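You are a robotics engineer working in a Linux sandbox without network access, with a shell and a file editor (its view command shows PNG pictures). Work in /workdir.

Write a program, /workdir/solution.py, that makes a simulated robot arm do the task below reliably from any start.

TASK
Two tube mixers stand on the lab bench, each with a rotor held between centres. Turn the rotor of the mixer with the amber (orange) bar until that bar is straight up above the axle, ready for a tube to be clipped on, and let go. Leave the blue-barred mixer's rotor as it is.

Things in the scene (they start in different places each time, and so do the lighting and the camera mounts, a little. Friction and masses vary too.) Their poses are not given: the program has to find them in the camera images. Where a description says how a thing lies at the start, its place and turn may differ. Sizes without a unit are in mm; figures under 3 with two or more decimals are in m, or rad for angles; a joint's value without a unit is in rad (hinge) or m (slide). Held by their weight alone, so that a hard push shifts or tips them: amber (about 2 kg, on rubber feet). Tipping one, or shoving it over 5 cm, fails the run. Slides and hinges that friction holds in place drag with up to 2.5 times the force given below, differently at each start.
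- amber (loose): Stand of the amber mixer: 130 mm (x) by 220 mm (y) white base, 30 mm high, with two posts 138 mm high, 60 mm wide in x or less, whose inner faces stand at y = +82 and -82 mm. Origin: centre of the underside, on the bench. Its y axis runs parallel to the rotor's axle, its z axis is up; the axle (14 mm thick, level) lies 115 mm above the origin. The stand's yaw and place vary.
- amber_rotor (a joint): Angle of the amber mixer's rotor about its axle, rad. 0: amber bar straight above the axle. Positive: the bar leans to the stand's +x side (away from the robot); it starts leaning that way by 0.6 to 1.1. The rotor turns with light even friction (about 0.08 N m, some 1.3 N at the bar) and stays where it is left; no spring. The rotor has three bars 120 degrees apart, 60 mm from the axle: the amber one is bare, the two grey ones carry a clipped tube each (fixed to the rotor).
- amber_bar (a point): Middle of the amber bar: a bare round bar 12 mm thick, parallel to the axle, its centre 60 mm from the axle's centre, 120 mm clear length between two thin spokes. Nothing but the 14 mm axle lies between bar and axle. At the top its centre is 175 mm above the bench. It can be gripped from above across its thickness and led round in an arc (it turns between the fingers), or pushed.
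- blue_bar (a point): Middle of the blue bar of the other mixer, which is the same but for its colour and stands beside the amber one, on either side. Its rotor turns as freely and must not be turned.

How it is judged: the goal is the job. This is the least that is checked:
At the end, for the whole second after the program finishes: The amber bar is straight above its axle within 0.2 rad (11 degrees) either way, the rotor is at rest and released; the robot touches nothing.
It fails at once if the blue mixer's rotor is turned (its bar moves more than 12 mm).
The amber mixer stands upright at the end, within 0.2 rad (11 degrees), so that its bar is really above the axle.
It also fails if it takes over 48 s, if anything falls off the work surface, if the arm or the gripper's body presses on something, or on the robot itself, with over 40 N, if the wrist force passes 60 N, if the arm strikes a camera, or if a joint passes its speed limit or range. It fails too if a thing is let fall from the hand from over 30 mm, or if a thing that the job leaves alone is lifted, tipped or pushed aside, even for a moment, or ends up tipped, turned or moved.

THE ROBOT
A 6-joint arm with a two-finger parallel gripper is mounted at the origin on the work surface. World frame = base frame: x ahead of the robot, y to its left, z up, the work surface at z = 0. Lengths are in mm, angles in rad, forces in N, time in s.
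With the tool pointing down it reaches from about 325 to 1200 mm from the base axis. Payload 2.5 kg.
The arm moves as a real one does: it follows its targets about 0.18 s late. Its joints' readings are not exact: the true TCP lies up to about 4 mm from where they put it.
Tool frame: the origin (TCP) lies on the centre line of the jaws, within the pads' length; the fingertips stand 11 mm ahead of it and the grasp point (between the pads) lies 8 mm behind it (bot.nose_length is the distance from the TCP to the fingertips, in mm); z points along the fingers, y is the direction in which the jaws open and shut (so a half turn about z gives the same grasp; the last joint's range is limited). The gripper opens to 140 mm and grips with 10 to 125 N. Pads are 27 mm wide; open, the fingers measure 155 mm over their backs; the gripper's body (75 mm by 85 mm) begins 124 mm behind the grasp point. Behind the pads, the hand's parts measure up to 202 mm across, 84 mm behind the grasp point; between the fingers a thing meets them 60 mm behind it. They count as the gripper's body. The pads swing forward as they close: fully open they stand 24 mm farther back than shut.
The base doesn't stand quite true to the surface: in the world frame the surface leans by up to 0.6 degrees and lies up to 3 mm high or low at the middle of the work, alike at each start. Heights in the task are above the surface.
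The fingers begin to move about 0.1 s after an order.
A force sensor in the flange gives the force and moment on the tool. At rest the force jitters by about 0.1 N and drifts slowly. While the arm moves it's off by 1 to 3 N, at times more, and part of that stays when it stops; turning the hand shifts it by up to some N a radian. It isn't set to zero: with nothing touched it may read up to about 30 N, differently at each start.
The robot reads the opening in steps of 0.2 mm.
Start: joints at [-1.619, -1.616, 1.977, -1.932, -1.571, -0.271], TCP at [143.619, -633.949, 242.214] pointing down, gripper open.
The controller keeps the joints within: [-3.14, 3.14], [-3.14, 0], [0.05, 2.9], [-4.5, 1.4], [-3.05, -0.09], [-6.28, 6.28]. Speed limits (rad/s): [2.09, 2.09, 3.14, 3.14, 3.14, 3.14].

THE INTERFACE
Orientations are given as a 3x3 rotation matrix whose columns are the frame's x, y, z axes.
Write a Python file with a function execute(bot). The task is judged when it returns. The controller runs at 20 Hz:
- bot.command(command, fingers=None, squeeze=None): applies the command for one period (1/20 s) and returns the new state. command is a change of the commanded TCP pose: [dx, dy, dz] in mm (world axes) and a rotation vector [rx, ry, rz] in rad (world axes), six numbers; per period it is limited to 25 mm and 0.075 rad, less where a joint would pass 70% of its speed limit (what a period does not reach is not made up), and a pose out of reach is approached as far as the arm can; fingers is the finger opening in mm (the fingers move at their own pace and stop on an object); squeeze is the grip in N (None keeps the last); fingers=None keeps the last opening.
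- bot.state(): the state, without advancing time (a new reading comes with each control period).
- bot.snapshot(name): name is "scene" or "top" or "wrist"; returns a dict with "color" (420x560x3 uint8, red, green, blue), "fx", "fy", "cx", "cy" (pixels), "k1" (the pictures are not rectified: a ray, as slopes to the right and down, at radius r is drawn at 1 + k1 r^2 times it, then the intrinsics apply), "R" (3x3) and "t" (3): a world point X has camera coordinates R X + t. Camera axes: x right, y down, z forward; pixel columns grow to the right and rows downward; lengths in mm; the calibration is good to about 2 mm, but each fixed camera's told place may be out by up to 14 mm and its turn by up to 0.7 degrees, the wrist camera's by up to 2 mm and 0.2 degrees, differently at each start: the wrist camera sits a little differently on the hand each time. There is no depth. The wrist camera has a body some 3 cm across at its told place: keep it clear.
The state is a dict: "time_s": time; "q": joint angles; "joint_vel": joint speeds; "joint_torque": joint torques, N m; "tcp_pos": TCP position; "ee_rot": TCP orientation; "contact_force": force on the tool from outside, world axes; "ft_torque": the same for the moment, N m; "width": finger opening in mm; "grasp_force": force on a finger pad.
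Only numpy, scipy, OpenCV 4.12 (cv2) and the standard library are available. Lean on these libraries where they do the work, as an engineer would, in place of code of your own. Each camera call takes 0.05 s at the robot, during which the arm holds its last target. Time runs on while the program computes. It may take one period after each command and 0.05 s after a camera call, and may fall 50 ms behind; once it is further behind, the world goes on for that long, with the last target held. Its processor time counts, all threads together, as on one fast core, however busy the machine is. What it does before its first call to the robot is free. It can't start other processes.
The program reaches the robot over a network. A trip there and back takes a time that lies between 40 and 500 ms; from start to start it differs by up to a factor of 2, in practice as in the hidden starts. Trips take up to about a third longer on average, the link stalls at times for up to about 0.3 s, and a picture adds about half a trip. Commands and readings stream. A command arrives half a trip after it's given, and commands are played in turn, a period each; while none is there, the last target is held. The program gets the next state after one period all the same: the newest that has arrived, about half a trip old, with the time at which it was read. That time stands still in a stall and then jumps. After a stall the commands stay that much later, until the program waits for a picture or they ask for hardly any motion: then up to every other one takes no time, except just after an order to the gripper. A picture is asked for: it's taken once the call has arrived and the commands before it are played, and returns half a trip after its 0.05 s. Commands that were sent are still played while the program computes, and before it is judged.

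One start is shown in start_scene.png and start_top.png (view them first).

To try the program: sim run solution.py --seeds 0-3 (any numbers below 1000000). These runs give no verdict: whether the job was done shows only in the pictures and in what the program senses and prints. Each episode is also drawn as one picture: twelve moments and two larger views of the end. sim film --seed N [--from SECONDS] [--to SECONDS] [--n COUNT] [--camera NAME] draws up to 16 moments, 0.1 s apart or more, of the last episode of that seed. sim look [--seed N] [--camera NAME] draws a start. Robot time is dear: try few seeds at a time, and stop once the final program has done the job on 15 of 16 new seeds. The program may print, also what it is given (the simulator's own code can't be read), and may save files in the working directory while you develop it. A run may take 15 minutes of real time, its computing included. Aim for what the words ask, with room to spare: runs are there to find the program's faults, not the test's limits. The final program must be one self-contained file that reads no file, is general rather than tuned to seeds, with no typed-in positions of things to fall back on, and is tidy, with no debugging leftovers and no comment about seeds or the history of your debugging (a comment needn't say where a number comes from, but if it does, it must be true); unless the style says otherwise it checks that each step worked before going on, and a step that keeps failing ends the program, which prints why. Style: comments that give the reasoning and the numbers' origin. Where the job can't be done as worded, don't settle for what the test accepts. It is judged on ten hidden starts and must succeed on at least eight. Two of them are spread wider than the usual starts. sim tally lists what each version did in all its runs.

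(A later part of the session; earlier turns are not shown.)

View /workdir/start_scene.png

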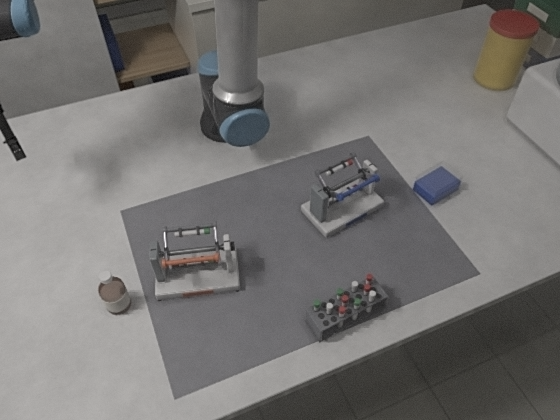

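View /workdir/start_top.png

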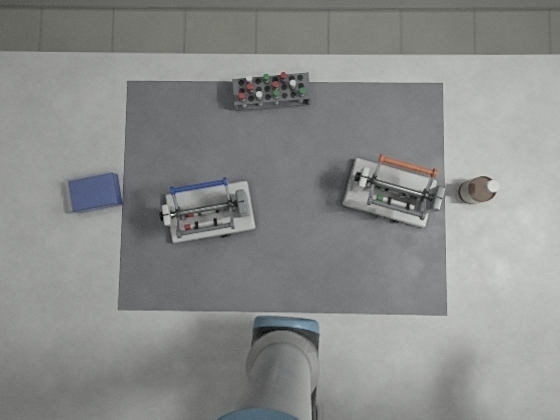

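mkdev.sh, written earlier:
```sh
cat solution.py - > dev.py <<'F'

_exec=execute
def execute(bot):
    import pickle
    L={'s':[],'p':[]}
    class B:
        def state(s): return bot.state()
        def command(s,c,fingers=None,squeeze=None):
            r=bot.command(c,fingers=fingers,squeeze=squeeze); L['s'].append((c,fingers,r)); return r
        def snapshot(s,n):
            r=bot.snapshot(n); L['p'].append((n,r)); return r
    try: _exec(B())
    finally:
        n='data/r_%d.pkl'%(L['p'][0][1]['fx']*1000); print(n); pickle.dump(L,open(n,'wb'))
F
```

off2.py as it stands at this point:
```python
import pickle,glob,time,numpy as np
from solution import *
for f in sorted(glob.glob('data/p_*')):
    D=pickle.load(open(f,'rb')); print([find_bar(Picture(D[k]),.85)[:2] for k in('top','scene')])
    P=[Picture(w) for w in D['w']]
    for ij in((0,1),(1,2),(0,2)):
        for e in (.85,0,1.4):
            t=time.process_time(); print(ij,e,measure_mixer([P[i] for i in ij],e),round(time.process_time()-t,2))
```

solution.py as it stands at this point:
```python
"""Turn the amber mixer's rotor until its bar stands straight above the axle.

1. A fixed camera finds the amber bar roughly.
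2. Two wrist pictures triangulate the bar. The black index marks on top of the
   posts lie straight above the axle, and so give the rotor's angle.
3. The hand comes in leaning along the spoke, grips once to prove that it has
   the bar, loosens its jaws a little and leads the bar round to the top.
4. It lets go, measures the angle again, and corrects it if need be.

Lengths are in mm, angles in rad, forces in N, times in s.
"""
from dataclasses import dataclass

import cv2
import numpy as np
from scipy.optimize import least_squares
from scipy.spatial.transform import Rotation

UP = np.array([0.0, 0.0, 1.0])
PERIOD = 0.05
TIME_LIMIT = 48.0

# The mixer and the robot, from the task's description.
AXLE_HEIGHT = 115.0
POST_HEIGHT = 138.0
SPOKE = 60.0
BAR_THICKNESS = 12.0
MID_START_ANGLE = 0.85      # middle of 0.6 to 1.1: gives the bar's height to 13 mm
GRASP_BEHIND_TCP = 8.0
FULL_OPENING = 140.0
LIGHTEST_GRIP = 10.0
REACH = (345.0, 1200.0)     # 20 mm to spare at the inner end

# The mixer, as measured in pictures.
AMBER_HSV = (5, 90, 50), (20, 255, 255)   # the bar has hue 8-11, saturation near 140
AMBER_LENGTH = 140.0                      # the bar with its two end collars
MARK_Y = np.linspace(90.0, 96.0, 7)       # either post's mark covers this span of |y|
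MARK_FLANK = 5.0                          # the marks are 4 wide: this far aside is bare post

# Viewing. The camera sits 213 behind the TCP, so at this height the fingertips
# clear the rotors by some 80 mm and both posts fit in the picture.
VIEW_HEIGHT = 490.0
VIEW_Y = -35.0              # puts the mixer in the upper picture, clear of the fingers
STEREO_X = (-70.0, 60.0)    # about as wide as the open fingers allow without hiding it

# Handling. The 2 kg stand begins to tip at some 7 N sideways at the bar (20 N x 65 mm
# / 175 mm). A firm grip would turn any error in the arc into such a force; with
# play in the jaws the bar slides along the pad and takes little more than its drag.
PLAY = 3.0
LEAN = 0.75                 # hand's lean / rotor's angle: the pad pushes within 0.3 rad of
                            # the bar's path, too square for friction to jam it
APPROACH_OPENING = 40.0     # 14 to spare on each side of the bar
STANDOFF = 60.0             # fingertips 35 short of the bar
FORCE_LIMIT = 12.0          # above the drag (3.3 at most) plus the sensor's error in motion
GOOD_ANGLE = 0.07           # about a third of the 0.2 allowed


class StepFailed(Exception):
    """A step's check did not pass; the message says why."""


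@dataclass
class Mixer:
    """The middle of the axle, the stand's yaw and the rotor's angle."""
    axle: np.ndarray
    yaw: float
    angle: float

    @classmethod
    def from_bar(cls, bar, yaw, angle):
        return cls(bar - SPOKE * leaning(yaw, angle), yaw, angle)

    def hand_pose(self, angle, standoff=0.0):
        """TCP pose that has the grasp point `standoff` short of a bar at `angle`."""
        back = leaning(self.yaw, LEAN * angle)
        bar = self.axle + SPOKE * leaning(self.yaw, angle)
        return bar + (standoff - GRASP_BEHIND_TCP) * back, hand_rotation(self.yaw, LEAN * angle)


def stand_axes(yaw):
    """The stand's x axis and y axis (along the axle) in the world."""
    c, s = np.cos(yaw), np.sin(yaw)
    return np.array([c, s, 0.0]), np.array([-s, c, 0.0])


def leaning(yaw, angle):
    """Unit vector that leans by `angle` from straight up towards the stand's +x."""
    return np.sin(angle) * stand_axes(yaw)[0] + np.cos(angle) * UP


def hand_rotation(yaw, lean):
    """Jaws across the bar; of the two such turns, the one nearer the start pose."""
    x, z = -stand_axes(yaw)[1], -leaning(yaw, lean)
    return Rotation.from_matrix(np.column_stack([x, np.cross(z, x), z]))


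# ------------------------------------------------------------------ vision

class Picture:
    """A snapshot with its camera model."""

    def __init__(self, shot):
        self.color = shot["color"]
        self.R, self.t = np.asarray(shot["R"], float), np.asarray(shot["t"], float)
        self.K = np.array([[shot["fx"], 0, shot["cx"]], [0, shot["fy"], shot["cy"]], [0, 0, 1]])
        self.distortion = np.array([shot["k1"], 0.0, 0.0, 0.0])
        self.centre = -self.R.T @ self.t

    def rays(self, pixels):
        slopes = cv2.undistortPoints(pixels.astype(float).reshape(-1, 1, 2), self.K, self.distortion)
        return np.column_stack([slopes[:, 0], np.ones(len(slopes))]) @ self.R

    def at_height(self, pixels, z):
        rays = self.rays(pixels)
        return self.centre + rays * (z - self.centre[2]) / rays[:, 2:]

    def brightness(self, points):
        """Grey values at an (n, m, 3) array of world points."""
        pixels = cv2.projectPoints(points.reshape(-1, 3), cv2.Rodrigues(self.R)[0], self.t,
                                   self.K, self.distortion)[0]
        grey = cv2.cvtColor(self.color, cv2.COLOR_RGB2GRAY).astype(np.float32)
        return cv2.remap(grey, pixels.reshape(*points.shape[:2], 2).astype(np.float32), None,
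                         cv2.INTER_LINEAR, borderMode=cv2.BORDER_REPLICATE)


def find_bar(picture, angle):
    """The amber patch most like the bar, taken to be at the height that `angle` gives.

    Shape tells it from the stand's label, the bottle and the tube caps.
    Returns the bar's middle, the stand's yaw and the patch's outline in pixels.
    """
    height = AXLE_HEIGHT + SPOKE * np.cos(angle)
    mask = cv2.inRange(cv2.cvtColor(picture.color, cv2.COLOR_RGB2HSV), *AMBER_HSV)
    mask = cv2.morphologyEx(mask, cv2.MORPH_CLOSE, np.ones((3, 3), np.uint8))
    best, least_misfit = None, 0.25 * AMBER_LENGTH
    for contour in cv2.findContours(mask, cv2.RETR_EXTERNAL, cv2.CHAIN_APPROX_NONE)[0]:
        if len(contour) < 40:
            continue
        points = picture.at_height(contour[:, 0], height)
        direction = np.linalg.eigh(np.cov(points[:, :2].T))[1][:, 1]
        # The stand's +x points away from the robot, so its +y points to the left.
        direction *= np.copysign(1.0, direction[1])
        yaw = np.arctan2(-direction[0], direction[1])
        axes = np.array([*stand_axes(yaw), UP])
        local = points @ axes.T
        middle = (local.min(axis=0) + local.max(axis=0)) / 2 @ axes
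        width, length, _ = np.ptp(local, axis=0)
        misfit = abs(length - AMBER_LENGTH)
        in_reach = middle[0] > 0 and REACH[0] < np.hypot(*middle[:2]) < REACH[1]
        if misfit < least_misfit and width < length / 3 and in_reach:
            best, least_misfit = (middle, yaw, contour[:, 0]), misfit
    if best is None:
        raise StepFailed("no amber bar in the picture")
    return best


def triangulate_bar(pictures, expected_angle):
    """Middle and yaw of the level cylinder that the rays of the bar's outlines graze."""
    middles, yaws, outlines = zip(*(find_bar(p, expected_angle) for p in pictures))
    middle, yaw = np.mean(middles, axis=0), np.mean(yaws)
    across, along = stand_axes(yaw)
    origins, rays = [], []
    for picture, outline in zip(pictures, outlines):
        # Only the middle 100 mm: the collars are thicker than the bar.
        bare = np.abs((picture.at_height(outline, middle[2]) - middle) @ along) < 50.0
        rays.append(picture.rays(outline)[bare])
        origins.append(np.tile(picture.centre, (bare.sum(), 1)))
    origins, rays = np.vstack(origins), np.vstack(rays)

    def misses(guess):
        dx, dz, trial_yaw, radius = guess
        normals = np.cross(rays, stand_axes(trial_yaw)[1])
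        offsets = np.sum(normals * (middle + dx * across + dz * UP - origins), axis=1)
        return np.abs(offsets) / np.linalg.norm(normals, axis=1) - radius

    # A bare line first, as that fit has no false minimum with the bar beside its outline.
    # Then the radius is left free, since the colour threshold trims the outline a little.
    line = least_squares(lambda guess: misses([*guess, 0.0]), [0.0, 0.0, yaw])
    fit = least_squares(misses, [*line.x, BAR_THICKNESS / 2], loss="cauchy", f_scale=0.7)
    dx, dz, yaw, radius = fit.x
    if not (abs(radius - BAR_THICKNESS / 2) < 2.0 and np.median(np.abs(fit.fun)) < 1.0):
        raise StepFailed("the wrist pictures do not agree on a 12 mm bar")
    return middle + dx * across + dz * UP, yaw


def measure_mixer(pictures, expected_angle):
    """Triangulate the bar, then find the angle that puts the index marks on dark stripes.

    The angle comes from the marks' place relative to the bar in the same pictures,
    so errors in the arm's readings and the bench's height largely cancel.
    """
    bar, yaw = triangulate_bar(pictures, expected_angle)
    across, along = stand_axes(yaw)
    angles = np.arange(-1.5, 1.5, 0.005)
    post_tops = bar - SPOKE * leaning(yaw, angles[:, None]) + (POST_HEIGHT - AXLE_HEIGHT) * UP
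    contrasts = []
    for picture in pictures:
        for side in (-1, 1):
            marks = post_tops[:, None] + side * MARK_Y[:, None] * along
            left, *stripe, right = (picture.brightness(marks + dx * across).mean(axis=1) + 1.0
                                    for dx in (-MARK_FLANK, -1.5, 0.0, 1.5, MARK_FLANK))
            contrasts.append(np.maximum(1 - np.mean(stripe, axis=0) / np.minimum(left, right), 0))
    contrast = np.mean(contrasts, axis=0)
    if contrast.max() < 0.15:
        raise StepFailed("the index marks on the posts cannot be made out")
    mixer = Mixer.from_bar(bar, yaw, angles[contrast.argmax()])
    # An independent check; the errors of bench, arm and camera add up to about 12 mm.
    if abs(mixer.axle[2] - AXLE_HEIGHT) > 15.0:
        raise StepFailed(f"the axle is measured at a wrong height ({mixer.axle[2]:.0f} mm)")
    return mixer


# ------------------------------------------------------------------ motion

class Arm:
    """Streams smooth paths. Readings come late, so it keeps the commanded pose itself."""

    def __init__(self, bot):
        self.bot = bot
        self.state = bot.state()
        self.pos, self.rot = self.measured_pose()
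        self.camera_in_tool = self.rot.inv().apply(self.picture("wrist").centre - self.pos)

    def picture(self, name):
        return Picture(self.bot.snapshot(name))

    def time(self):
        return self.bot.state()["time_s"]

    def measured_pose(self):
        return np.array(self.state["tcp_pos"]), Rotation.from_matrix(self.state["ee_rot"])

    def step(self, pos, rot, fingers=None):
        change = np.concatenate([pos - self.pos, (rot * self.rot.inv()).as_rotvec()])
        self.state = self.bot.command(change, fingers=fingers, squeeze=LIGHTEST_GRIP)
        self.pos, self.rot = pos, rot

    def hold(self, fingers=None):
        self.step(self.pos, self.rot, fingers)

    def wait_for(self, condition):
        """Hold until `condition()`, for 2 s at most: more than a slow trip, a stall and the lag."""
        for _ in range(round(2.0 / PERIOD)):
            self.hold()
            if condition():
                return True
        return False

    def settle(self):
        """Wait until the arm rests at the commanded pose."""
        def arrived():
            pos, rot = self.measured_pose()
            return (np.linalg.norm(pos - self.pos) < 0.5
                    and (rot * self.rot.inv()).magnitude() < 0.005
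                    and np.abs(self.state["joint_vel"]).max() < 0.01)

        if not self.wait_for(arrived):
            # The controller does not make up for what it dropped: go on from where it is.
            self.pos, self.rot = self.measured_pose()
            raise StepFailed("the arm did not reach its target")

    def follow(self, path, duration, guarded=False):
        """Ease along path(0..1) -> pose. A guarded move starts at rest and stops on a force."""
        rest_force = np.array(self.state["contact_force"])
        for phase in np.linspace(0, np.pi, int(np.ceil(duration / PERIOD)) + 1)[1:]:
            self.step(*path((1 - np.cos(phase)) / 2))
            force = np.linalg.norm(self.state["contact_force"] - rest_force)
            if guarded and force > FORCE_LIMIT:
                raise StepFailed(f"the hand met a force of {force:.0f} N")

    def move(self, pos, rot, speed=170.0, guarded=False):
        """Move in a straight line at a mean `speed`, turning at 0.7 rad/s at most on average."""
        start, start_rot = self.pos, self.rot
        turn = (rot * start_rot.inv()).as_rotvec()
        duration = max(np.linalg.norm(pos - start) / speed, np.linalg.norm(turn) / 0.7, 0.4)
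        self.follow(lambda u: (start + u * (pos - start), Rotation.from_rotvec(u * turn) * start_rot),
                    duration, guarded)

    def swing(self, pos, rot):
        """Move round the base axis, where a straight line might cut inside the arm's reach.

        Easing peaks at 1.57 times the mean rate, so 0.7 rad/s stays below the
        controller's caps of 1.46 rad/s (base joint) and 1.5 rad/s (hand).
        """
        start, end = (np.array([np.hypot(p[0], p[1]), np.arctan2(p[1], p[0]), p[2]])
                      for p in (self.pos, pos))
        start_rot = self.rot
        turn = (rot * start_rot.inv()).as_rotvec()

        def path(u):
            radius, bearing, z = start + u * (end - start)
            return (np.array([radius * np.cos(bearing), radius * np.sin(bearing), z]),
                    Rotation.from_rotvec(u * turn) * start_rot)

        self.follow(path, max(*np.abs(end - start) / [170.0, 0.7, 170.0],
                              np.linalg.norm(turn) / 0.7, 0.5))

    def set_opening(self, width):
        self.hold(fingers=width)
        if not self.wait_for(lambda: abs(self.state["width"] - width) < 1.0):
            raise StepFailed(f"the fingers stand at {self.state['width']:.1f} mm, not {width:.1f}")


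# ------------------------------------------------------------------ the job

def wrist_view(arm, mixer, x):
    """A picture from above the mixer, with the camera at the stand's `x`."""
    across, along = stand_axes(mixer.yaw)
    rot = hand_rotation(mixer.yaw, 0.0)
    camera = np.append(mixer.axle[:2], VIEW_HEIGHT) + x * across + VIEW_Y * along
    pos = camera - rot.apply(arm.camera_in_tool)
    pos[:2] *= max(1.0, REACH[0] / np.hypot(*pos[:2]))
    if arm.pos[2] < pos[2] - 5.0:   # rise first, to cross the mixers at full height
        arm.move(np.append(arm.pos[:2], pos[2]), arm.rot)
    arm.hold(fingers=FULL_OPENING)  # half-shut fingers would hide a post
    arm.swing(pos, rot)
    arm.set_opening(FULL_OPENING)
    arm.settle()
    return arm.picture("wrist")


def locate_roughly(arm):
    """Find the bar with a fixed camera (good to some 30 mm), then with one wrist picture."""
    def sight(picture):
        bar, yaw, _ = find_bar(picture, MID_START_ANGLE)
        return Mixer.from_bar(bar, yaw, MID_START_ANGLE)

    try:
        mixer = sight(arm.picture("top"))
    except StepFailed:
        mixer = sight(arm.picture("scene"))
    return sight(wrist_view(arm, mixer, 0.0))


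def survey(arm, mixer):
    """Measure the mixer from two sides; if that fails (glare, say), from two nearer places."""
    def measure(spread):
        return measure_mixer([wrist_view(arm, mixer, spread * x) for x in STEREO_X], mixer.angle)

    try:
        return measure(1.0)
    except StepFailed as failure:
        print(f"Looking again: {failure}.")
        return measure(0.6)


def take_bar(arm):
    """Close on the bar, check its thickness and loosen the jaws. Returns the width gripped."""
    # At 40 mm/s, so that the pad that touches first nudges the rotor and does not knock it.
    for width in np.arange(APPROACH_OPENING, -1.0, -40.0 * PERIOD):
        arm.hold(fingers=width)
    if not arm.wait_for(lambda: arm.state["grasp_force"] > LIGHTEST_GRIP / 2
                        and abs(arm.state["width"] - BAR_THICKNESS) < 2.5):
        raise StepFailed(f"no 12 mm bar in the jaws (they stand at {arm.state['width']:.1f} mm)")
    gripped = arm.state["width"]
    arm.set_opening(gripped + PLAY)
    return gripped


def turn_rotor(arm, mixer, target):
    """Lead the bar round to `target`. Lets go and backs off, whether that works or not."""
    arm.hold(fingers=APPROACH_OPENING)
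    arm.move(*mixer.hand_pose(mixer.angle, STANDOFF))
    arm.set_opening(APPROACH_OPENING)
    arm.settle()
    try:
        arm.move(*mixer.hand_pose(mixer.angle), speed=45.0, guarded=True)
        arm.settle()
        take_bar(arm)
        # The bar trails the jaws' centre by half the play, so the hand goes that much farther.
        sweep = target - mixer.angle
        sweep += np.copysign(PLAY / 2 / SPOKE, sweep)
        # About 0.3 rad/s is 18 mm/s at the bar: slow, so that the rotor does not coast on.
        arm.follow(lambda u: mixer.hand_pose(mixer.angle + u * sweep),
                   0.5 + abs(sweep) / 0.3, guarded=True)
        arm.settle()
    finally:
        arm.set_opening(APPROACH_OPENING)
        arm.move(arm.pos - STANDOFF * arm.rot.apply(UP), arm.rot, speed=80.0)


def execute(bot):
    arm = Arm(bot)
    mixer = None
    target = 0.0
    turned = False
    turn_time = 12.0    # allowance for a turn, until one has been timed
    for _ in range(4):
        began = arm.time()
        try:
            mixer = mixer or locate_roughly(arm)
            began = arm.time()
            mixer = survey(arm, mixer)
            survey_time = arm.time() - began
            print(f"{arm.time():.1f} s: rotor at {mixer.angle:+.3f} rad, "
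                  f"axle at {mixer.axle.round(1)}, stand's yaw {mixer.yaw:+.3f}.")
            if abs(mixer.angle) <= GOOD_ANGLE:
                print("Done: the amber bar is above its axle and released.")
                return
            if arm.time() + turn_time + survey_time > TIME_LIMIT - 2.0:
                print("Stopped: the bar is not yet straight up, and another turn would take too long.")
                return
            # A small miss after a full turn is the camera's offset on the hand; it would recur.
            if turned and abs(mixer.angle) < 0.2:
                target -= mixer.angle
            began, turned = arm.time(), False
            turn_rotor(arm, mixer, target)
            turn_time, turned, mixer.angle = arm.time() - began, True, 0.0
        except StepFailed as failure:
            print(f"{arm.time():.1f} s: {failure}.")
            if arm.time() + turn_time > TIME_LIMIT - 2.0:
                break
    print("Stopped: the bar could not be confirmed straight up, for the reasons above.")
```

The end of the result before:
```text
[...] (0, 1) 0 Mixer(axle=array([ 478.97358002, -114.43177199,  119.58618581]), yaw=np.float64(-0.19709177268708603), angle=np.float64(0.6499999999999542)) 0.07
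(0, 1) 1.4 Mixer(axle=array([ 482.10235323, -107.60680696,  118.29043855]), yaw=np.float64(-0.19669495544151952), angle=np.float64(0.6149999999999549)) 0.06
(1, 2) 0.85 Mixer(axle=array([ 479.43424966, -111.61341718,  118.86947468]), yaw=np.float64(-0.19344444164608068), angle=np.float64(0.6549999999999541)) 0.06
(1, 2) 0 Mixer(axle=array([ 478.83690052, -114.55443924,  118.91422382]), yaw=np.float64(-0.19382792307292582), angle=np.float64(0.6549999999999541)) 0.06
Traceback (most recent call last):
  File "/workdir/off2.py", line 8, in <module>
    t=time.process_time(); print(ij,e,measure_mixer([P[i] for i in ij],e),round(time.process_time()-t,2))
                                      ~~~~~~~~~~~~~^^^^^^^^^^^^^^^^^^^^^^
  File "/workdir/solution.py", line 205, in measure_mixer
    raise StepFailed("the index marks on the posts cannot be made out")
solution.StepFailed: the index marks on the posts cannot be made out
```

```bash
cd /workdir; python3 - <<'E'
s=open('solution.py').read()
s=s.replace("""    return middle + dx * across + dz * UP, yaw
""","""    middle = middle + dx * across + dz * UP
    # The bar's ends, now taken at their true height, give its place along the axle.
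    spans = [(p.at_height(o, middle[2]) - middle) @ along for p, o in zip(pictures, outlines)]
    return middle + np.mean([(y.min() + y.max()) / 2 for y in spans]) * along, yaw
""")
open('solution.py','w').write(s)
E
sed 's/    if contrast.max() < 0.15:/    print("contrast",contrast.max().round(2),contrast[abs(angles-angles[contrast.argmax()])>.15].max().round(2),end=" ")\n&/' solution.py > soldbg.py; sed -i 's/from solution/from soldbg/' off2.py; python3 off2.py | sed 's/np.float64//g' && sh mkdev.sh && sim run dev.py --seeds 4-5
```

```text
[(array([ 512.39121511, -134.35966345,  154.59898875]), (-0.19695945137936696)), (array([ 510.6861062 , -121.53983665,  154.59898875]), (-0.19600378533057122))]
contrast 0.52 0.08 (0, 1) 0.85 Mixer(axle=array([ 479.21733229, -113.3310423 ,  119.56562002]), yaw=(-0.19709270853321223), angle=(0.6499999999999542)) 0.05
contrast 0.53 0.08 (0, 1) 0 Mixer(axle=array([ 479.19141296, -113.32903772,  119.58618581]), yaw=(-0.19709177268708603), angle=(0.6499999999999542)) 0.05
contrast 0.53 0.08 (0, 1) 1.4 Mixer(axle=array([ 479.242312  , -113.34563494,  119.53181745]), yaw=(-0.19669495544151952), angle=(0.6499999999999542)) 0.05
contrast 0.39 0.03 (1, 2) 0.85 Mixer(axle=array([ 479.09324225, -113.34517156,  118.86947468]), yaw=(-0.19344444164608068), angle=(0.6549999999999541)) 0.05
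contrast 0.39 0.03 (1, 2) 0 Mixer(axle=array([ 479.07713346, -113.33445272,  118.91422382]), yaw=(-0.19382792307292582), angle=(0.6549999999999541)) 0.05
contrast 0.39 0.03 (1, 2) 1.4 Mixer(axle=array([ 479.09787866, -113.35824725,  118.90084209]), yaw=(-0.19324473563095865), angle=(0.6549999999999541)) 0.05
contrast 0.39 0.08 (0, 2) 0.85 Mixer(axle=array([ 479.4085238 , -113.38106222,  119.12871786]), yaw=(-0.19631906703075622), angle=(0.6499999999999542)) 0.05
contrast 0.39 0.08 (0, 2) 0 Mixer(axle=array([ 479.37243305, -113.37186252,  119.15706405]), yaw=(-0.19649201783930897), angle=(0.6499999999999542)) 0.05
contrast 0.39 0.08 (0, 2) 1.4 Mixer(axle=array([ 479.43194247, -113.39980287,  119.1175357 ]), yaw=(-0.19589081986043358), angle=(0.6499999999999542)) 0.05
[(array([ 549.5731359 , -221.77995928,  154.59898875]), (-0.044456997904345125)), (array([ 560.92425163, -233.25185462,  154.59898875]), (-0.03098365473594988))]
contrast 0.44 0.06 (0, 1) 0.85 Mixer(axle=array([ 528.19340607, -232.7768618 ,  118.01006156]), yaw=(-0.04030539352297737), angle=(0.6049999999999551)) 0.05
contrast 0.44 0.06 (0, 1) 0 Mixer(axle=array([ 528.20339669, -232.77366941,  117.99744142]), yaw=(-0.04038785590062863), angle=(0.6049999999999551)) 0.05
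contrast 0.44 0.06 (0, 1) 1.4 Mixer(axle=array([ 528.18190459, -232.78305086,  118.05183537]), yaw=(-0.040185358981773146), angle=(0.6049999999999551)) 0.05
contrast 0.41 0.04 (1, 2) 0.85 Mixer(axle=array([ 528.05049785, -233.40312975,  117.5168034 ]), yaw=(-0.036548178238209716), angle=(0.609999999999955)) 0.05
contrast 0.41 0.04 (1, 2) 0 Mixer(axle=array([ 528.03900411, -233.4102472 ,  117.60953191]), yaw=(-0.03649149419711868), angle=(0.609999999999955)) 0.06
contrast 0.41 0.04 (1, 2) 1.4 Mixer(axle=array([ 528.0696965 , -233.3904939 ,  117.43041396]), yaw=(-0.03678416271404667), angle=(0.609999999999955)) 0.05
contrast 0.43 0.03 (0, 2) 0.85 Mixer(axle=array([ 528.09476451, -232.90332731,  117.86497771]), yaw=(-0.037047144372684), angle=(0.609999999999955)) 0.06
contrast 0.43 0.03 (0, 2) 0 Mixer(axle=array([ 528.07958179, -232.90888857,  117.90493211]), yaw=(-0.03693982386012038), angle=(0.609999999999955)) 0.05
contrast 0.43 0.03 (0, 2) 1.4 Mixer(axle=array([ 528.1109275 , -232.90767416,  117.84589651]), yaw=(-0.03690438808740293), angle=(0.609999999999955)) 0.06
[(array([553.25372515, 186.55010033, 154.59898875]), (-0.5124920517958774)), (array([536.54743207, 198.63124981, 154.59898875]), (-0.47592641543609016))]
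contrast 0.53 0.06 (0, 1) 0.85 Mixer(axle=array([500.35266736, 210.46323726, 118.89980586]), yaw=(-0.5162061816086704), angle=(0.939999999999948)) 0.04
contrast 0.53 0.06 (0, 1) 0 Mixer(axle=array([500.36456096, 210.46773471, 118.87375994]), yaw=(-0.5163650978432138), angle=(0.939999999999948)) 0.04
contrast 0.53 0.06 (0, 1) 1.4 Mixer(axle=array([500.34662776, 210.45355584, 118.89234604]), yaw=(-0.515958572100128), angle=(0.939999999999948)) 0.04
contrast 0.38 0.05 (1, 2) 0.85 Mixer(axle=array([500.06540682, 209.99698418, 121.77166046]), yaw=(-0.5118278886607842), angle=(0.9299999999999482)) 0.04
contrast 0.38 0.05 (1, 2) 0 Mixer(axle=array([500.06499961, 210.00445542, 121.80688295]), yaw=(-0.5120174539659875), angle=(0.9299999999999482)) 0.04
contrast 0.39 0.05 (1, 2) 1.4 Mixer(axle=array([500.20208813, 209.87735172, 121.5235459 ]), yaw=(-0.5110348195727419), angle=(0.9249999999999483)) 0.04
contrast 0.4 0.03 (0, 2) 0.85 Mixer(axle=array([500.47757572, 210.24329089, 119.39015481]), yaw=(-0.5139794333900297), angle=(0.9149999999999485)) 0.04
contrast 0.4 0.03 (0, 2) 0 Mixer(axle=array([500.48174187, 210.26594365, 119.40569259]), yaw=(-0.5144634367844243), angle=(0.9149999999999485)) 0.04
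contrast 0.4 0.03 (0, 2) 1.4 Mixer(axle=array([500.46597797, 210.21858647, 119.37851885]), yaw=(-0.5133875933327909), angle=(0.9149999999999485)) 0.04
seed 4: ran (27.7 s)
  peaks (forces smoothed over 0.04 s; joint_speed as a share of its limit): {'wrist_N': 4.07, 'joint_speed': 0.36}
  printed:
    5.5 s: the arm did not reach its target.
    9.9 s: rotor at +0.870 rad, axle at [602.6 287.9 120.2], stand's yaw -0.252.
    21.0 s: the arm did not reach its target.
    Looking again: the arm did not reach its target.
    26.4 s: rotor at +0.015 rad, axle at [602.2 287.5 120.4], stand's yaw -0.252.
    Done: the amber bar is above its axle and released.
    data/r_467477.pkl
seed 5: ran (29.02 s)
  peaks (forces smoothed over 0.04 s; joint_speed as a share of its limit): {'wrist_N': 5.26, 'joint_speed': 0.39}
  printed:
    4.9 s: the arm did not reach its target.
    9.5 s: rotor at +1.085 rad, axle at [574.  -94.  117.6], stand's yaw -0.334.
    21.8 s: the arm did not reach its target.
    Looking again: the arm did not reach its target.
    27.6 s: rotor at +0.005 rad, axle at [573.8 -94.2 118.2], stand's yaw -0.334.
    Done: the amber bar is above its axle and released.
    data/r_467477.pkl
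seed 4 drawn, picture: /workdir/pics/film_6_4.png
seed 5 drawn, picture: /workdir/pics/film_6_5.png
2 run
```

```bash
cd /workdir; cat > showlog.py <<'E'
import pickle,sys,numpy as np
from scipy.spatial.transform import Rotation as R
np.set_printoptions(precision=2,suppress=True,linewidth=200)
L=pickle.load(open(sys.argv[1],'rb')); p=L['s'][0][2]['tcp_pos'].copy(); r=R.from_matrix(L['s'][0][2]['ee_rot'])
f0=L['s'][0][2]['contact_force']
for i,(c,f,s) in enumerate(L['s']):
    p+=c[:3]; r=R.from_rotvec(c[3:])*r
    if i%4==0: print(i,round(s['time_s'],2),'c',np.linalg.norm(c[:3]).round(1),np.linalg.norm(c[3:]).round(3),s['tcp_pos']-p,round((R.from_matrix(s['ee_rot'])*r.inv()).magnitude(),4),'v',abs(s['joint_vel']).max().round(3),'w',s['width'],round(s['grasp_force'],1),s['contact_force']-f0)
E
python3 showlog.py data/r_467477.pkl
```

View /workdir/pics/film_6_5.png

```text
0 0.59 c 1.3 0.0 [ 0.    0.   -1.33] 0.0 v 0.002 w 139.986 0.0 [0. 0. 0.]
4 0.78 c 6.7 0.0 [ -0.     0.01 -24.04] 0.0 v 0.011 w 139.986 0.0 [ 0.14  0.06 -0.26]
8 0.98 c 0.0 0.0 [ -0.02   0.17 -24.6 ] 0.0007 v 0.192 w 139.986 0.0 [-0.5   0.49 -0.33]
12 1.16 c 10.5 0.007 [-23.16  -7.15  -6.5 ] 0.0169 v 0.13 w 139.986 0.0 [ 0.09 -0.17  1.02]
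16 1.38 c 21.1 0.015 [-81.24 -29.64  -0.4 ] 0.0604 v 0.228 w 139.986 0.0 [-1.52 -1.02  0.14]
20 1.57 c 29.1 0.021 [-139.17  -68.81   -0.06] 0.1091 v 0.658 w 139.986 0.0 [-1.42 -1.01 -0.07]
24 1.78 c 33.3 0.024 [-159.4  -115.31   -0.03] 0.1392 v 1.068 w 139.986 0.0 [-1.05 -2.    0.19]
28 1.98 c 33.5 0.024 [-164.26 -170.      0.05] 0.1594 v 1.176 w 139.986 0.0 [ 0.51 -1.32  1.08]
32 2.19 c 29.7 0.022 [-146.77 -211.92    0.06] 0.1553 v 1.122 w 139.986 0.0 [1.76 0.1  0.06]
36 2.38 c 22.4 0.017 [-124.   -236.34    0.05] 0.1441 v 1.192 w 139.986 0.0 [ 1.29 -1.68  0.59]
40 2.58 c 12.6 0.009 [ -93.12 -211.31    0.08] 0.1064 v 1.151 w 139.986 0.0 [ 2.86 -0.31  1.12]
44 2.79 c 1.4 0.001 [ -71.63 -144.93    0.13] 0.053 v 0.849 w 139.986 0.0 [2.64 1.07 0.48]
48 2.96 c 0.0 0.0 [-65.03 -97.95   0.11] 0.0177 v 0.465 w 139.986 0.0 [2.76 1.2  0.28]
52 3.18 c 0.0 0.0 [-63.27 -77.16   0.05] 0.002 v 0.057 w 139.986 0.0 [ 1.68 -0.26  0.42]
56 3.39 c 0.0 0.0 [-63.18 -75.49   0.02] 0.0002 v 0.005 w 139.986 0.0 [ 1.44 -0.68  0.12]
60 3.59 c 0.0 0.0 [-63.17 -75.38   0.02] 0.0 v 0.001 w 139.986 0.0 [ 1.27 -0.32 -0.38]
64 3.79 c 0.0 0.0 [-63.16 -75.37   0.02] 0.0 v 0.002 w 139.986 0.0 [ 1.64 -0.58 -0.24]
68 3.99 c 0.0 0.0 [-63.14 -75.36   0.03] 0.0001 v 0.001 w 139.986 0.0 [ 1.39 -0.38 -0.04]
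72 4.19 c 0.0 0.0 [-63.16 -75.35  -0.01] 0.0 v 0.002 w 139.986 0.0 [ 1.39 -0.49 -0.02]
76 4.39 c 0.0 0.0 [-63.16 -75.38   0.01] 0.0 v 0.002 w 139.986 0.0 [ 1.38 -0.42 -0.05]
80 4.59 c 0.0 0.0 [-63.15 -75.36   0.02] 0.0 v 0.001 w 139.986 0.0 [ 1.78 -0.59 -0.23]
84 4.79 c 0.0 0.0 [-63.17 -75.37   0.02] 0.0 v 0.001 w 139.986 0.0 [ 1.74 -0.69 -0.2 ]
88 5.28 c 2.6 0.0 [-64.94 -77.23   0.02] 0.0001 v 0.001 w 139.986 0.0 [ 1.34 -0.76  0.04]
92 5.47 c 16.7 0.001 [ -98.09 -115.6     0.  ] 0.0035 v 0.015 w 139.986 0.0 [ 1.18 -1.   -0.1 ]
96 5.68 c 7.9 0.0 [-113.59 -142.23    0.08] 0.0048 v 0.424 w 139.986 0.0 [ 0.53 -2.06  0.28]
100 5.88 c 0.0 0.0 [ -80.69 -101.42    0.19] 0.0018 v 0.446 w 139.986 0.0 [2.25 0.36 0.57]
104 6.06 c 0.0 0.0 [-65.85 -79.48   0.07] 0.0008 v 0.104 w 139.986 0.0 [ 2.65  0.31 -0.07]
108 6.28 c 0.0 0.0 [-63.32 -75.62  -0.  ] 0.0001 v 0.008 w 139.986 0.0 [ 1.43 -0.21 -0.06]
112 6.76 c 7.1 0.002 [-50.15 -77.82  -0.  ] 0.0029 v 0.002 w 139.986 0.0 [ 1.43 -0.42 -0.2 ]
116 6.97 c 9.0 0.002 [-16.77 -83.93  -0.01] 0.0104 v 0.122 w 139.986 0.0 [ 3.03 -0.18 -0.34]
120 7.17 c 0.0 0.0 [-30.42 -81.29   0.13] 0.0073 v 0.324 w 139.986 0.0 [1.11 0.34 0.6 ]
124 7.37 c 0.0 0.0 [-57.17 -76.4    0.26] 0.0013 v 0.131 w 139.986 0.0 [1.18 0.15 0.08]
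128 7.57 c 0.0 0.0 [-62.61 -75.46   0.09] 0.0002 v 0.013 w 139.986 0.0 [ 1.79 -0.15  0.09]
132 8.05 c 4.2 0.0 [-68.52 -73.78   0.02] 0.0 v 0.002 w 139.986 0.0 [ 1.8  -0.2  -0.19]
136 8.25 c 12.4 0.0 [-104.96  -62.28    0.  ] 0.0 v 0.045 w 139.986 0.0 [1.04 0.52 0.11]
140 8.45 c 12.4 0.0 [-135.64  -50.77    0.28] 0.0002 v 0.324 w 139.986 0.0 [ 0.7   0.77 -0.16]
144 8.65 c 4.2 0.0 [-121.37  -54.07    0.6 ] 0.0002 v 0.441 w 139.986 0.0 [ 2.13  0.61 -0.05]
148 8.82 c 0.0 0.0 [-88.44 -65.87   0.32] 0.0001 v 0.319 w 139.986 0.0 [1.97 0.02 0.52]
152 9.05 c 0.0 0.0 [-65.5  -74.56  -0.02] 0.0002 v 0.05 w 139.986 0.0 [ 1.87 -0.01  0.19]
156 9.53 c 0.0 0.0 [-63.17 -75.4    0.01] 0.0001 v 0.0 w 139.986 0.0 [1.37 0.05 0.6 ]
160 9.74 c 2.9 0.024 [-62.47 -73.23   6.4 ] 0.0545 v 0.002 w 139.986 0.0 [ 1.54 -0.01  0.48]
164 9.93 c 5.5 0.044 [-60.74 -67.89  22.5 ] 0.1899 v 0.216 w 96.86600000000001 0.0 [0.99 0.47 0.31]
168 10.14 c 6.6 0.053 [-59.22 -63.62  35.42] 0.2996 v 0.648 w 44.814 0.0 [2.06 0.46 0.95]
172 10.34 c 6.0 0.048 [-58.56 -62.38  39.26] 0.3339 v 0.896 w 40.04 0.0 [ 2.38 -0.06  1.46]
176 10.54 c 3.7 0.03 [-59.29 -64.64  32.47] 0.2788 v 0.892 w 40.04 0.0 [ 4.4  -1.09  0.12]
180 10.74 c 0.4 0.003 [-61.12 -69.65  16.97] 0.1489 v 0.666 w 40.04 0.0 [ 5.39 -0.57 -1.3 ]
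184 10.93 c 0.0 0.0 [-62.7  -73.91   4.05] 0.0395 v 0.317 w 40.04 0.0 [ 5.22 -1.39 -1.99]
188 11.14 c 0.0 0.0 [-63.14 -75.27   0.07] 0.0031 v 0.035 w 40.04 0.0 [ 5.66 -1.12 -1.35]
192 11.33 c 0.2 0.0 [-63.01 -75.41   0.15] 0.0003 v 0.005 w 40.04 0.0 [ 5.79 -1.42 -1.19]
196 11.53 c 1.7 0.0 [-59.76 -76.54   3.37] 0.0 v 0.002 w 40.04 0.0 [ 5.69 -1.31 -1.  ]
200 11.73 c 2.9 0.0 [-53.8  -78.61   9.33] 0.0001 v 0.043 w 40.04 0.0 [ 5.6  -1.49 -0.82]
204 11.93 c 3.5 0.0 [-49.03 -80.28  14.1 ] 0.0002 v 0.105 w 40.04 0.0 [ 5.86 -1.66 -1.01]
208 12.12 c 3.3 0.0 [-46.83 -81.04  16.28] 0.0001 v 0.144 w 40.04 0.0 [ 6.16 -1.43 -0.8 ]
212 12.34 c 2.4 0.0 [-49.16 -80.24  13.99] 0.0001 v 0.155 w 40.04 0.0 [ 5.27 -1.25 -0.93]
216 12.54 c 1.0 0.0 [-53.71 -78.64   9.44] 0.0 v 0.131 w 40.04 0.0 [ 5.54 -1.71 -1.57]
220 12.74 c 0.0 0.0 [-59.76 -76.54   3.43] 0.0002 v 0.081 w 40.04 0.0 [ 5.43 -0.82 -1.35]
224 12.94 c 0.0 0.0 [-62.71 -75.55   0.5 ] 0.0001 v 0.019 w 40.04 0.0 [ 5.66 -1.5  -1.35]
228 13.12 c 0.0 0.0 [-63.12 -75.4    0.06] 0.0 v 0.001 w 40.04 0.0 [ 5.58 -1.52 -1.36]
232 13.34 c 0.0 0.0 [-63.16 -75.37   0.01] 0.0 v 0.001 w 40.04 0.0 [ 5.72 -1.67 -1.13]
236 13.53 c 0.0 0.0 [-63.15 -75.39   0.03] 0.0001 v 0.001 w 32.34 0.0 [ 5.75 -1.67 -1.4 ]
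240 13.74 c 0.0 0.0 [-63.18 -75.35   0.  ] 0.0001 v 0.002 w 24.178 0.0 [ 5.7  -1.64 -1.2 ]
244 13.94 c 0.0 0.0 [-63.14 -75.38   0.01] 0.0001 v 0.002 w 16.17 0.0 [ 5.56 -1.55 -1.38]
248 14.14 c 0.0 0.0 [-63.15 -75.36   0.05] 0.0001 v 0.002 w 11.242 10.4 [ 5.74 -1.57 -0.77]
252 14.32 c 0.0 0.0 [-63.16 -75.4    0.03] 0.0 v 0.002 w 11.242 10.4 [ 5.77 -1.76 -0.84]
256 14.53 c 0.0 0.0 [-63.14 -75.38  -0.01] 0.0002 v 0.002 w 14.168 0.0 [ 5.39 -1.61 -1.21]
260 14.74 c 0.2 0.003 [-62.95 -75.45  -0.47] 0.0072 v 0.001 w 14.168 0.0 [ 5.64 -1.43 -1.49]
264 14.94 c 0.4 0.005 [-62.53 -75.6   -1.4 ] 0.0211 v 0.024 w 14.168 0.0 [ 5.27 -1.49 -1.44]
268 15.14 c 0.5 0.007 [-61.99 -75.77  -2.34] 0.036 v 0.066 w 14.168 0.0 [ 5.38 -1.52 -1.52]
272 15.26 c 0.7 0.009 [-61.1  -76.09  -3.85] 0.059 v 0.091 w 14.322 1.3 [ 5.88 -1.62 -4.09]
276 15.53 c 0.8 0.011 [-60.6  -76.28  -4.11] 0.0661 v 0.104 w 14.322 1.3 [ 6.25 -1.99 -3.91]
280 15.73 c 0.9 0.012 [-59.61 -76.66  -5.05] 0.0836 v 0.167 w 14.322 1.6 [ 7.48 -2.43 -3.64]
284 15.93 c 1.0 0.014 [-58.7  -77.    -5.55] 0.0976 v 0.208 w 14.322 1.6 [ 6.99 -2.6  -2.88]
288 16.14 c 1.1 0.015 [-57.95 -77.27  -5.41] 0.1031 v 0.242 w 14.322 1.8 [ 7.91 -3.27 -2.01]
292 16.33 c 1.1 0.015 [-56.98 -77.64  -5.37] 0.1121 v 0.269 w 14.322 1.9 [ 8.65 -3.86 -1.19]
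296 16.54 c 1.1 0.016 [-56.36 -77.89  -4.84] 0.1142 v 0.29 w 14.322 2.0 [ 9.26 -3.71 -0.25]
300 16.74 c 1.1 0.015 [-55.82 -78.09  -4.28] 0.1161 v 0.306 w 14.322 2.0 [ 8.78 -3.2   0.64]
304 16.94 c 1.1 0.015 [-55.51 -78.13  -3.59] 0.1154 v 0.315 w 14.322 2.0 [ 8.13 -2.63  1.04]
308 17.14 c 1.0 0.014 [-55.43 -78.17  -2.8 ] 0.1121 v 0.317 w 14.322 1.9 [ 8.16 -3.28  1.67]
312 17.33 c 1.0 0.013 [-55.44 -78.17  -2.09] 0.1088 v 0.312 w 14.322 1.9 [ 7.62 -2.39  2.09]
316 17.54 c 0.9 0.012 [-55.99 -77.95  -1.32] 0.0982 v 0.3 w 14.322 1.8 [ 6.9  -2.42  1.89]
320 17.74 c 0.7 0.01 [-56.61 -77.72  -0.7 ] 0.0878 v 0.281 w 14.322 1.8 [ 6.73 -2.37  1.48]
324 17.94 c 0.6 0.009 [-57.38 -77.47  -0.16] 0.0753 v 0.253 w 14.322 1.8 [ 6.11 -2.24  2.27]
328 18.13 c 0.5 0.006 [-58.21 -77.19   0.21] 0.0628 v 0.222 w 14.322 1.8 [ 5.59 -1.88  2.51]
332 18.34 c 0.3 0.004 [-59.39 -76.78   0.44] 0.0457 v 0.181 w 14.322 1.7 [ 5.21 -1.51  3.01]
336 18.53 c 0.1 0.002 [-60.46 -76.4    0.54] 0.0301 v 0.137 w 14.322 1.7 [ 5.44 -1.94  2.53]
340 18.74 c 0.0 0.0 [-61.71 -75.97   0.57] 0.0122 v 0.086 w 14.322 1.7 [ 4.92 -1.63  3.07]
344 18.94 c 0.0 0.0 [-62.43 -75.7    0.55] 0.0016 v 0.034 w 14.322 1.7 [ 5.17 -1.47  2.85]
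348 19.13 c 0.0 0.0 [-62.61 -75.65   0.53] 0.001 v 0.004 w 14.322 1.7 [ 4.82 -1.51  2.97]
352 19.34 c 0.0 0.0 [-62.61 -75.66   0.57] 0.0014 v 0.001 w 14.322 1.7 [ 4.69 -1.82  3.  ]
356 19.53 c 0.0 0.0 [-62.63 -75.66   0.54] 0.0014 v 0.002 w 14.322 1.7 [ 4.86 -1.55  3.21]
360 19.74 c 0.0 0.0 [-62.62 -75.68   0.54] 0.0014 v 0.001 w 14.322 1.7 [ 4.82 -1.39  3.18]
364 19.93 c 0.0 0.0 [-62.62 -75.67   0.54] 0.0014 v 0.001 w 14.322 1.7 [ 4.77 -1.58  3.32]
368 20.14 c 0.0 0.0 [-62.62 -75.65   0.54] 0.0014 v 0.001 w 14.322 1.7 [ 4.72 -1.71  3.18]
372 20.34 c 0.0 0.0 [-62.62 -75.67   0.55] 0.0014 v 0.002 w 14.322 1.7 [ 4.92 -1.48  3.16]
376 20.54 c 0.0 0.0 [-62.61 -75.64   0.56] 0.0014 v 0.002 w 14.322 1.7 [ 4.9  -1.69  3.37]
380 20.74 c 0.0 0.0 [-62.62 -75.66   0.56] 0.0014 v 0.001 w 14.322 1.7 [ 4.89 -1.74  3.28]
384 20.94 c 0.0 0.0 [-62.62 -75.66   0.57] 0.0014 v 0.002 w 14.322 1.7 [ 4.83 -1.46  3.24]
388 21.12 c 0.7 0.0 [-63.14 -75.39  -0.64] 0.0 v 0.001 w 40.04 0.0 [ 2.05 -0.41  0.35]
392 21.32 c 5.1 0.0 [-62.88 -75.49 -14.96] 0.0 v 0.002 w 40.04 0.0 [ 2.33 -0.34  0.25]
396 21.51 c 6.1 0.0 [-62.62 -75.57 -36.2 ] 0.0004 v 0.099 w 40.04 0.0 [ 1.5  -0.22 -1.06]
400 21.74 c 3.1 0.0 [-62.52 -75.59 -34.47] 0.0004 v 0.236 w 40.04 0.0 [ 1.62 -0.29 -0.64]
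404 21.92 c 5.1 0.0 [-62.69 -75.55 -23.89] 0.0001 v 0.212 w 40.04 0.0 [ 1.76 -0.02  0.13]
408 22.13 c 7.6 0.0 [-62.98 -75.45 -41.94] 0.0004 v 0.097 w 40.04 0.0 [ 1.35  0.45 -0.84]
412 22.34 c 1.4 0.0 [-62.52 -76.58 -28.43] 0.0002 v 0.295 w 40.04 0.0 [ 0.88  0.05 -0.53]
416 22.53 c 8.8 0.003 [-47.89 -99.83  -4.84] 0.011 v 0.117 w 44.044 0.0 [ 1.39 -0.58  0.76]
420 22.74 c 3.9 0.001 [ -38.16 -113.11   -0.36] 0.0162 v 0.115 w 95.634 0.0 [ 2.33 -0.78  0.23]
424 22.93 c 0.0 0.0 [-51.54 -92.    -0.02] 0.0072 v 0.149 w 139.216 0.0 [1.32 0.08 0.18]
428 23.14 c 0.0 0.0 [-61.87 -77.1    0.11] 0.0011 v 0.029 w 139.986 0.0 [ 1.31 -0.24 -0.3 ]
432 23.34 c 0.0 0.0 [-63.04 -75.49   0.02] 0.0002 v 0.004 w 139.986 0.0 [ 1.6  -0.06  0.32]
436 23.53 c 0.0 0.0 [-63.17 -75.39  -0.01] 0.0001 v 0.002 w 139.986 0.0 [ 1.94 -0.22  0.13]
440 23.74 c 0.0 0.0 [-63.16 -75.38   0.03] 0.0001 v 0.003 w 139.986 0.0 [ 1.78 -0.32  0.23]
444 23.94 c 0.0 0.0 [-63.18 -75.36  -0.02] 0.0001 v 0.002 w 139.986 0.0 [ 1.72 -0.46  0.36]
448 24.12 c 0.0 0.0 [-63.16 -75.36   0.  ] 0.0 v 0.001 w 139.986 0.0 [ 1.79 -0.38  0.26]
452 24.32 c 0.0 0.0 [-63.16 -75.38   0.  ] 0.0 v 0.003 w 139.986 0.0 [ 1.85 -0.24  0.3 ]
456 24.53 c 0.0 0.0 [-63.15 -75.38   0.03] 0.0001 v 0.002 w 139.986 0.0 [ 1.68 -0.49  0.44]
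460 24.75 c 0.0 0.0 [-63.17 -75.37  -0.01] 0.0 v 0.001 w 139.986 0.0 [ 1.65 -0.31  0.19]
464 24.94 c 0.0 0.0 [-63.16 -75.36  -0.02] 0.0 v 0.002 w 139.986 0.0 [ 1.93 -0.49  0.46]
468 25.13 c 3.2 0.0 [-68.73 -73.48  -0.09] 0.0002 v 0.002 w 139.986 0.0 [ 1.48 -0.41  0.27]
472 25.34 c 4.0 0.0 [-83.81 -68.15  -0.39] 0.001 v 0.035 w 139.986 0.0 [1.1  0.02 0.12]
476 25.54 c 0.0 0.0 [-79.58 -69.53  -0.27] 0.0008 v 0.137 w 139.986 0.0 [0.83 0.17 0.28]
480 25.73 c 0.0 0.0 [-67.2  -73.95  -0.08] 0.0003 v 0.079 w 139.986 0.0 [ 1.89 -0.3   0.22]
484 25.93 c 0.0 0.0 [-63.54 -75.25   0.  ] 0.0001 v 0.009 w 139.986 0.0 [ 1.23  0.08 -0.  ]
488 26.44 c 8.6 0.0 [-78.44 -70.43   0.02] 0.0 v 0.001 w 139.986 0.0 [ 1.48 -0.02  0.03]
492 26.63 c 10.9 0.0 [-118.58  -56.39    0.01] 0.0001 v 0.122 w 139.986 0.0 [-0.11  0.73 -0.33]
496 26.85 c 0.0 0.0 [-101.31  -61.68    0.46] 0.0003 v 0.369 w 139.986 0.0 [ 2.03  0.37 -0.04]
500 27.05 c 0.0 0.0 [-70.63 -72.75   0.1 ] 0.0001 v 0.153 w 139.986 0.0 [ 3.39 -0.96 -0.41]
504 27.25 c 0.0 0.0 [-63.83 -75.17  -0.02] 0.0001 v 0.015 w 139.986 0.0 [ 0.97 -0.3   0.08]
```

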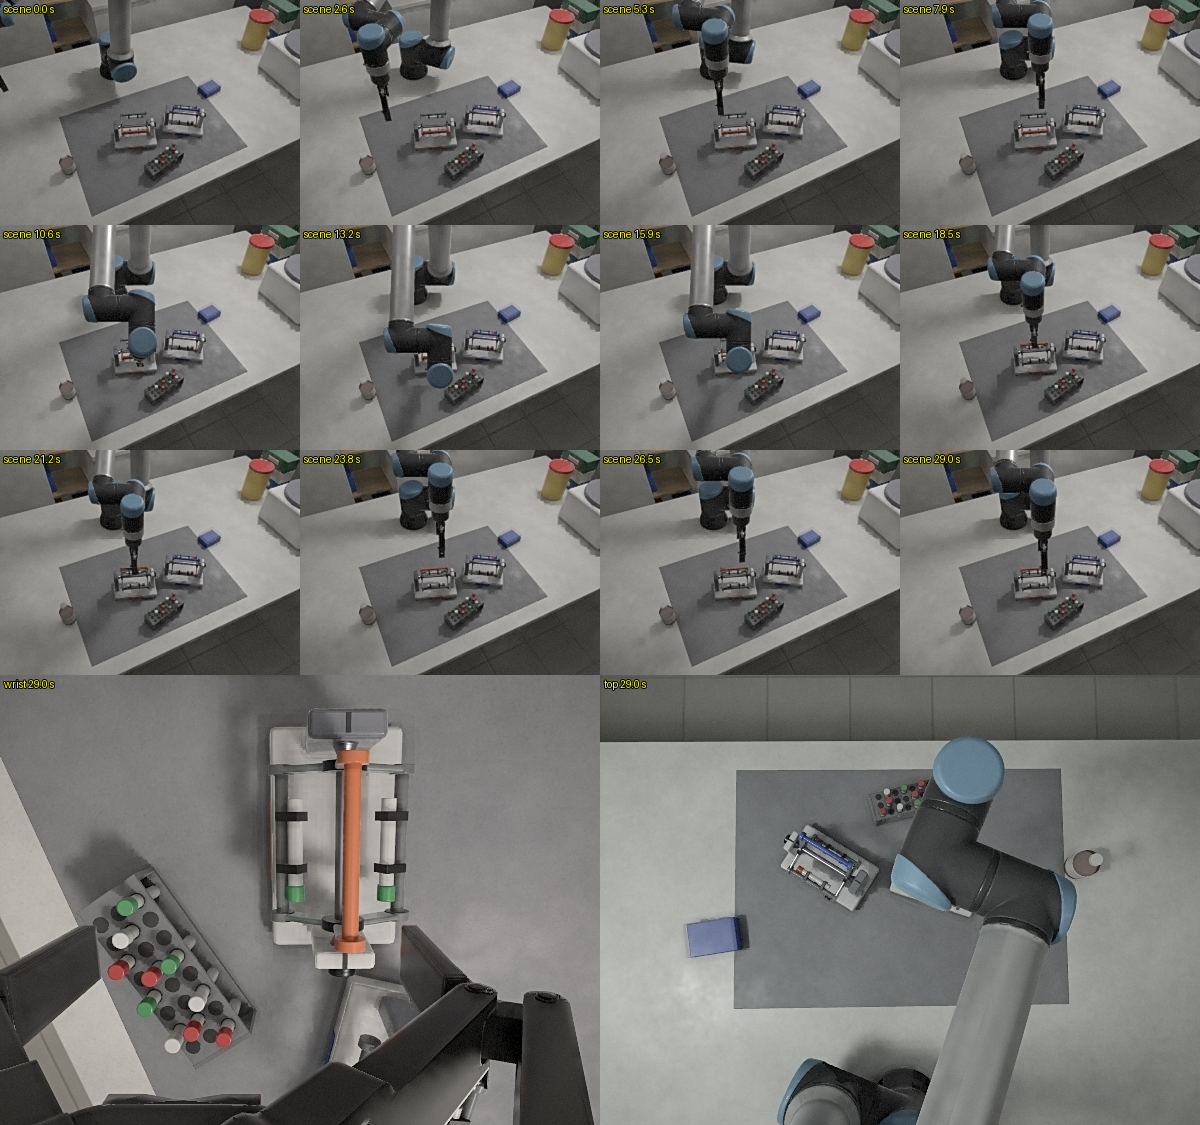

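```bash
cd /workdir; python3 - <<'E'
s=open('solution.py').read()
def rep(a,b):
    global s
    assert s.count(a)==1,a
    s=s.replace(a,b)
rep('''"""Wait until the arm rests at the commanded pose."""''','''"""Wait until the arm rests at the commanded pose. It gives about 1 mm under 5 N."""''')
rep("self.pos) < 0.5","self.pos) < 2.0")
rep("magnitude() < 0.005","magnitude() < 0.01")
rep('''so 0.7 rad/s stays below the
        controller's caps of 1.46 rad/s (base joint) and 1.5 rad/s (hand).''','''so 270 mm/s and 0.7 rad/s stay below
        the controller's caps of 500 mm/s, 1.46 rad/s (base joint) and 1.5 rad/s (hand).
        The last joint makes up the difference between bearing and hand; its cap is 2.2 rad/s.''')
rep('''        self.follow(path, max(*np.abs(end - start) / [170.0, 0.7, 170.0],
                              np.linalg.norm(turn) / 0.7, 0.5))
''','''        change = end - start
        length = np.linalg.norm(change * [1.0, max(start[0], end[0]), 1.0])
        self.follow(path, max(length / 270.0, abs(change[1]) / 0.7, np.linalg.norm(turn) / 0.7,
                              abs(change[1] - turn[2]) / 1.1, 0.7))
''')
rep("FORCE_LIMIT = 12.0          # above the drag (3.3 at most) plus the sensor's error in motion",
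"""FORCE_LIMIT = 15.0          # drag and pad friction come to about 5, the sensor's shift with
                            # the hand's lean to about 5, its error in motion to about 3""")
rep('''        began = arm.time()
        try:
''','''        try:
''')
rep("turn_time = 12.0    # allowance for a turn, until one has been timed","turn_time = STEP_TIME   # until a turn has been timed")
rep("TIME_LIMIT = 48.0\n","DEADLINE = 46.0             # 2 s short of the time allowed\nSTEP_TIME = 12.0            # allowance for one turn, or for a survey with a second look\n")
rep("survey_time > TIME_LIMIT - 2.0","survey_time > DEADLINE")
rep('''            if arm.time() + turn_time > TIME_LIMIT - 2.0:
''','''            # Jaws that failed to open may still be on the bar: moving on would drag the stand.
            if arm.state["width"] < APPROACH_OPENING / 2 or arm.time() + STEP_TIME > DEADLINE:
''')
open('solution.py','w').write(s)
E
sed -i "s/L\['p'\]\[0\]\[1\]\['fx'\]\*1000/L['p'][1][1]['t'][1]*1000/" mkdev.sh; sh mkdev.sh
sed 's/^    target = 0.0/    target = -0.15/' dev.py > dev_bias.py
sim run dev.py --seeds 6-7; echo ---- deliberately wrong aim, to exercise the correction; sim run dev_bias.py --seeds 8
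```

```text
seed 6: ran (21.97 s)
  peaks (forces smoothed over 0.04 s; joint_speed as a share of its limit): {'wrist_N': 3.8, 'joint_speed': 0.3}
  printed:
    8.4 s: rotor at +0.650 rad, axle at [531.6 187.1 121.2], stand's yaw -0.187.
    20.6 s: rotor at +0.005 rad, axle at [531.2 186.9 120.2], stand's yaw -0.186.
    Done: the amber bar is above its axle and released.
    data/r_533154.pkl
seed 7: ran (22.03 s)
  peaks (forces smoothed over 0.04 s; joint_speed as a share of its limit): {'wrist_N': 4.79, 'joint_speed': 0.33}
  printed:
    7.5 s: rotor at +0.835 rad, axle at [506.5 -47.1 119.6], stand's yaw +0.103.
    20.7 s: rotor at +0.025 rad, axle at [506.6 -47.1 119.1], stand's yaw +0.104.
    Done: the amber bar is above its axle and released.
    data/r_530497.pkl
seed 6 drawn, picture: /workdir/pics/film_8_6.png
seed 7 drawn, picture: /workdir/pics/film_8_7.png
2 run
---- deliberately wrong aim, to exercise the correction
seed 8: ran (34.32 s)
  peaks (forces smoothed over 0.04 s; joint_speed as a share of its limit): {'wrist_N': 3.03, 'joint_speed': 0.3}
  printed:
    8.9 s: rotor at +0.825 rad, axle at [491.1 240.2 120.5], stand's yaw +0.228.
    22.5 s: rotor at -0.135 rad, axle at [491.  239.6 121.5], stand's yaw +0.232.
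    33.0 s: rotor at -0.005 rad, axle at [490.9 239.7 120.3], stand's yaw +0.230.
    Done: the amber bar is above its axle and released.
    data/r_528984.pkl
seed 8 drawn, picture: /workdir/pics/film_9_8.png
1 run
```

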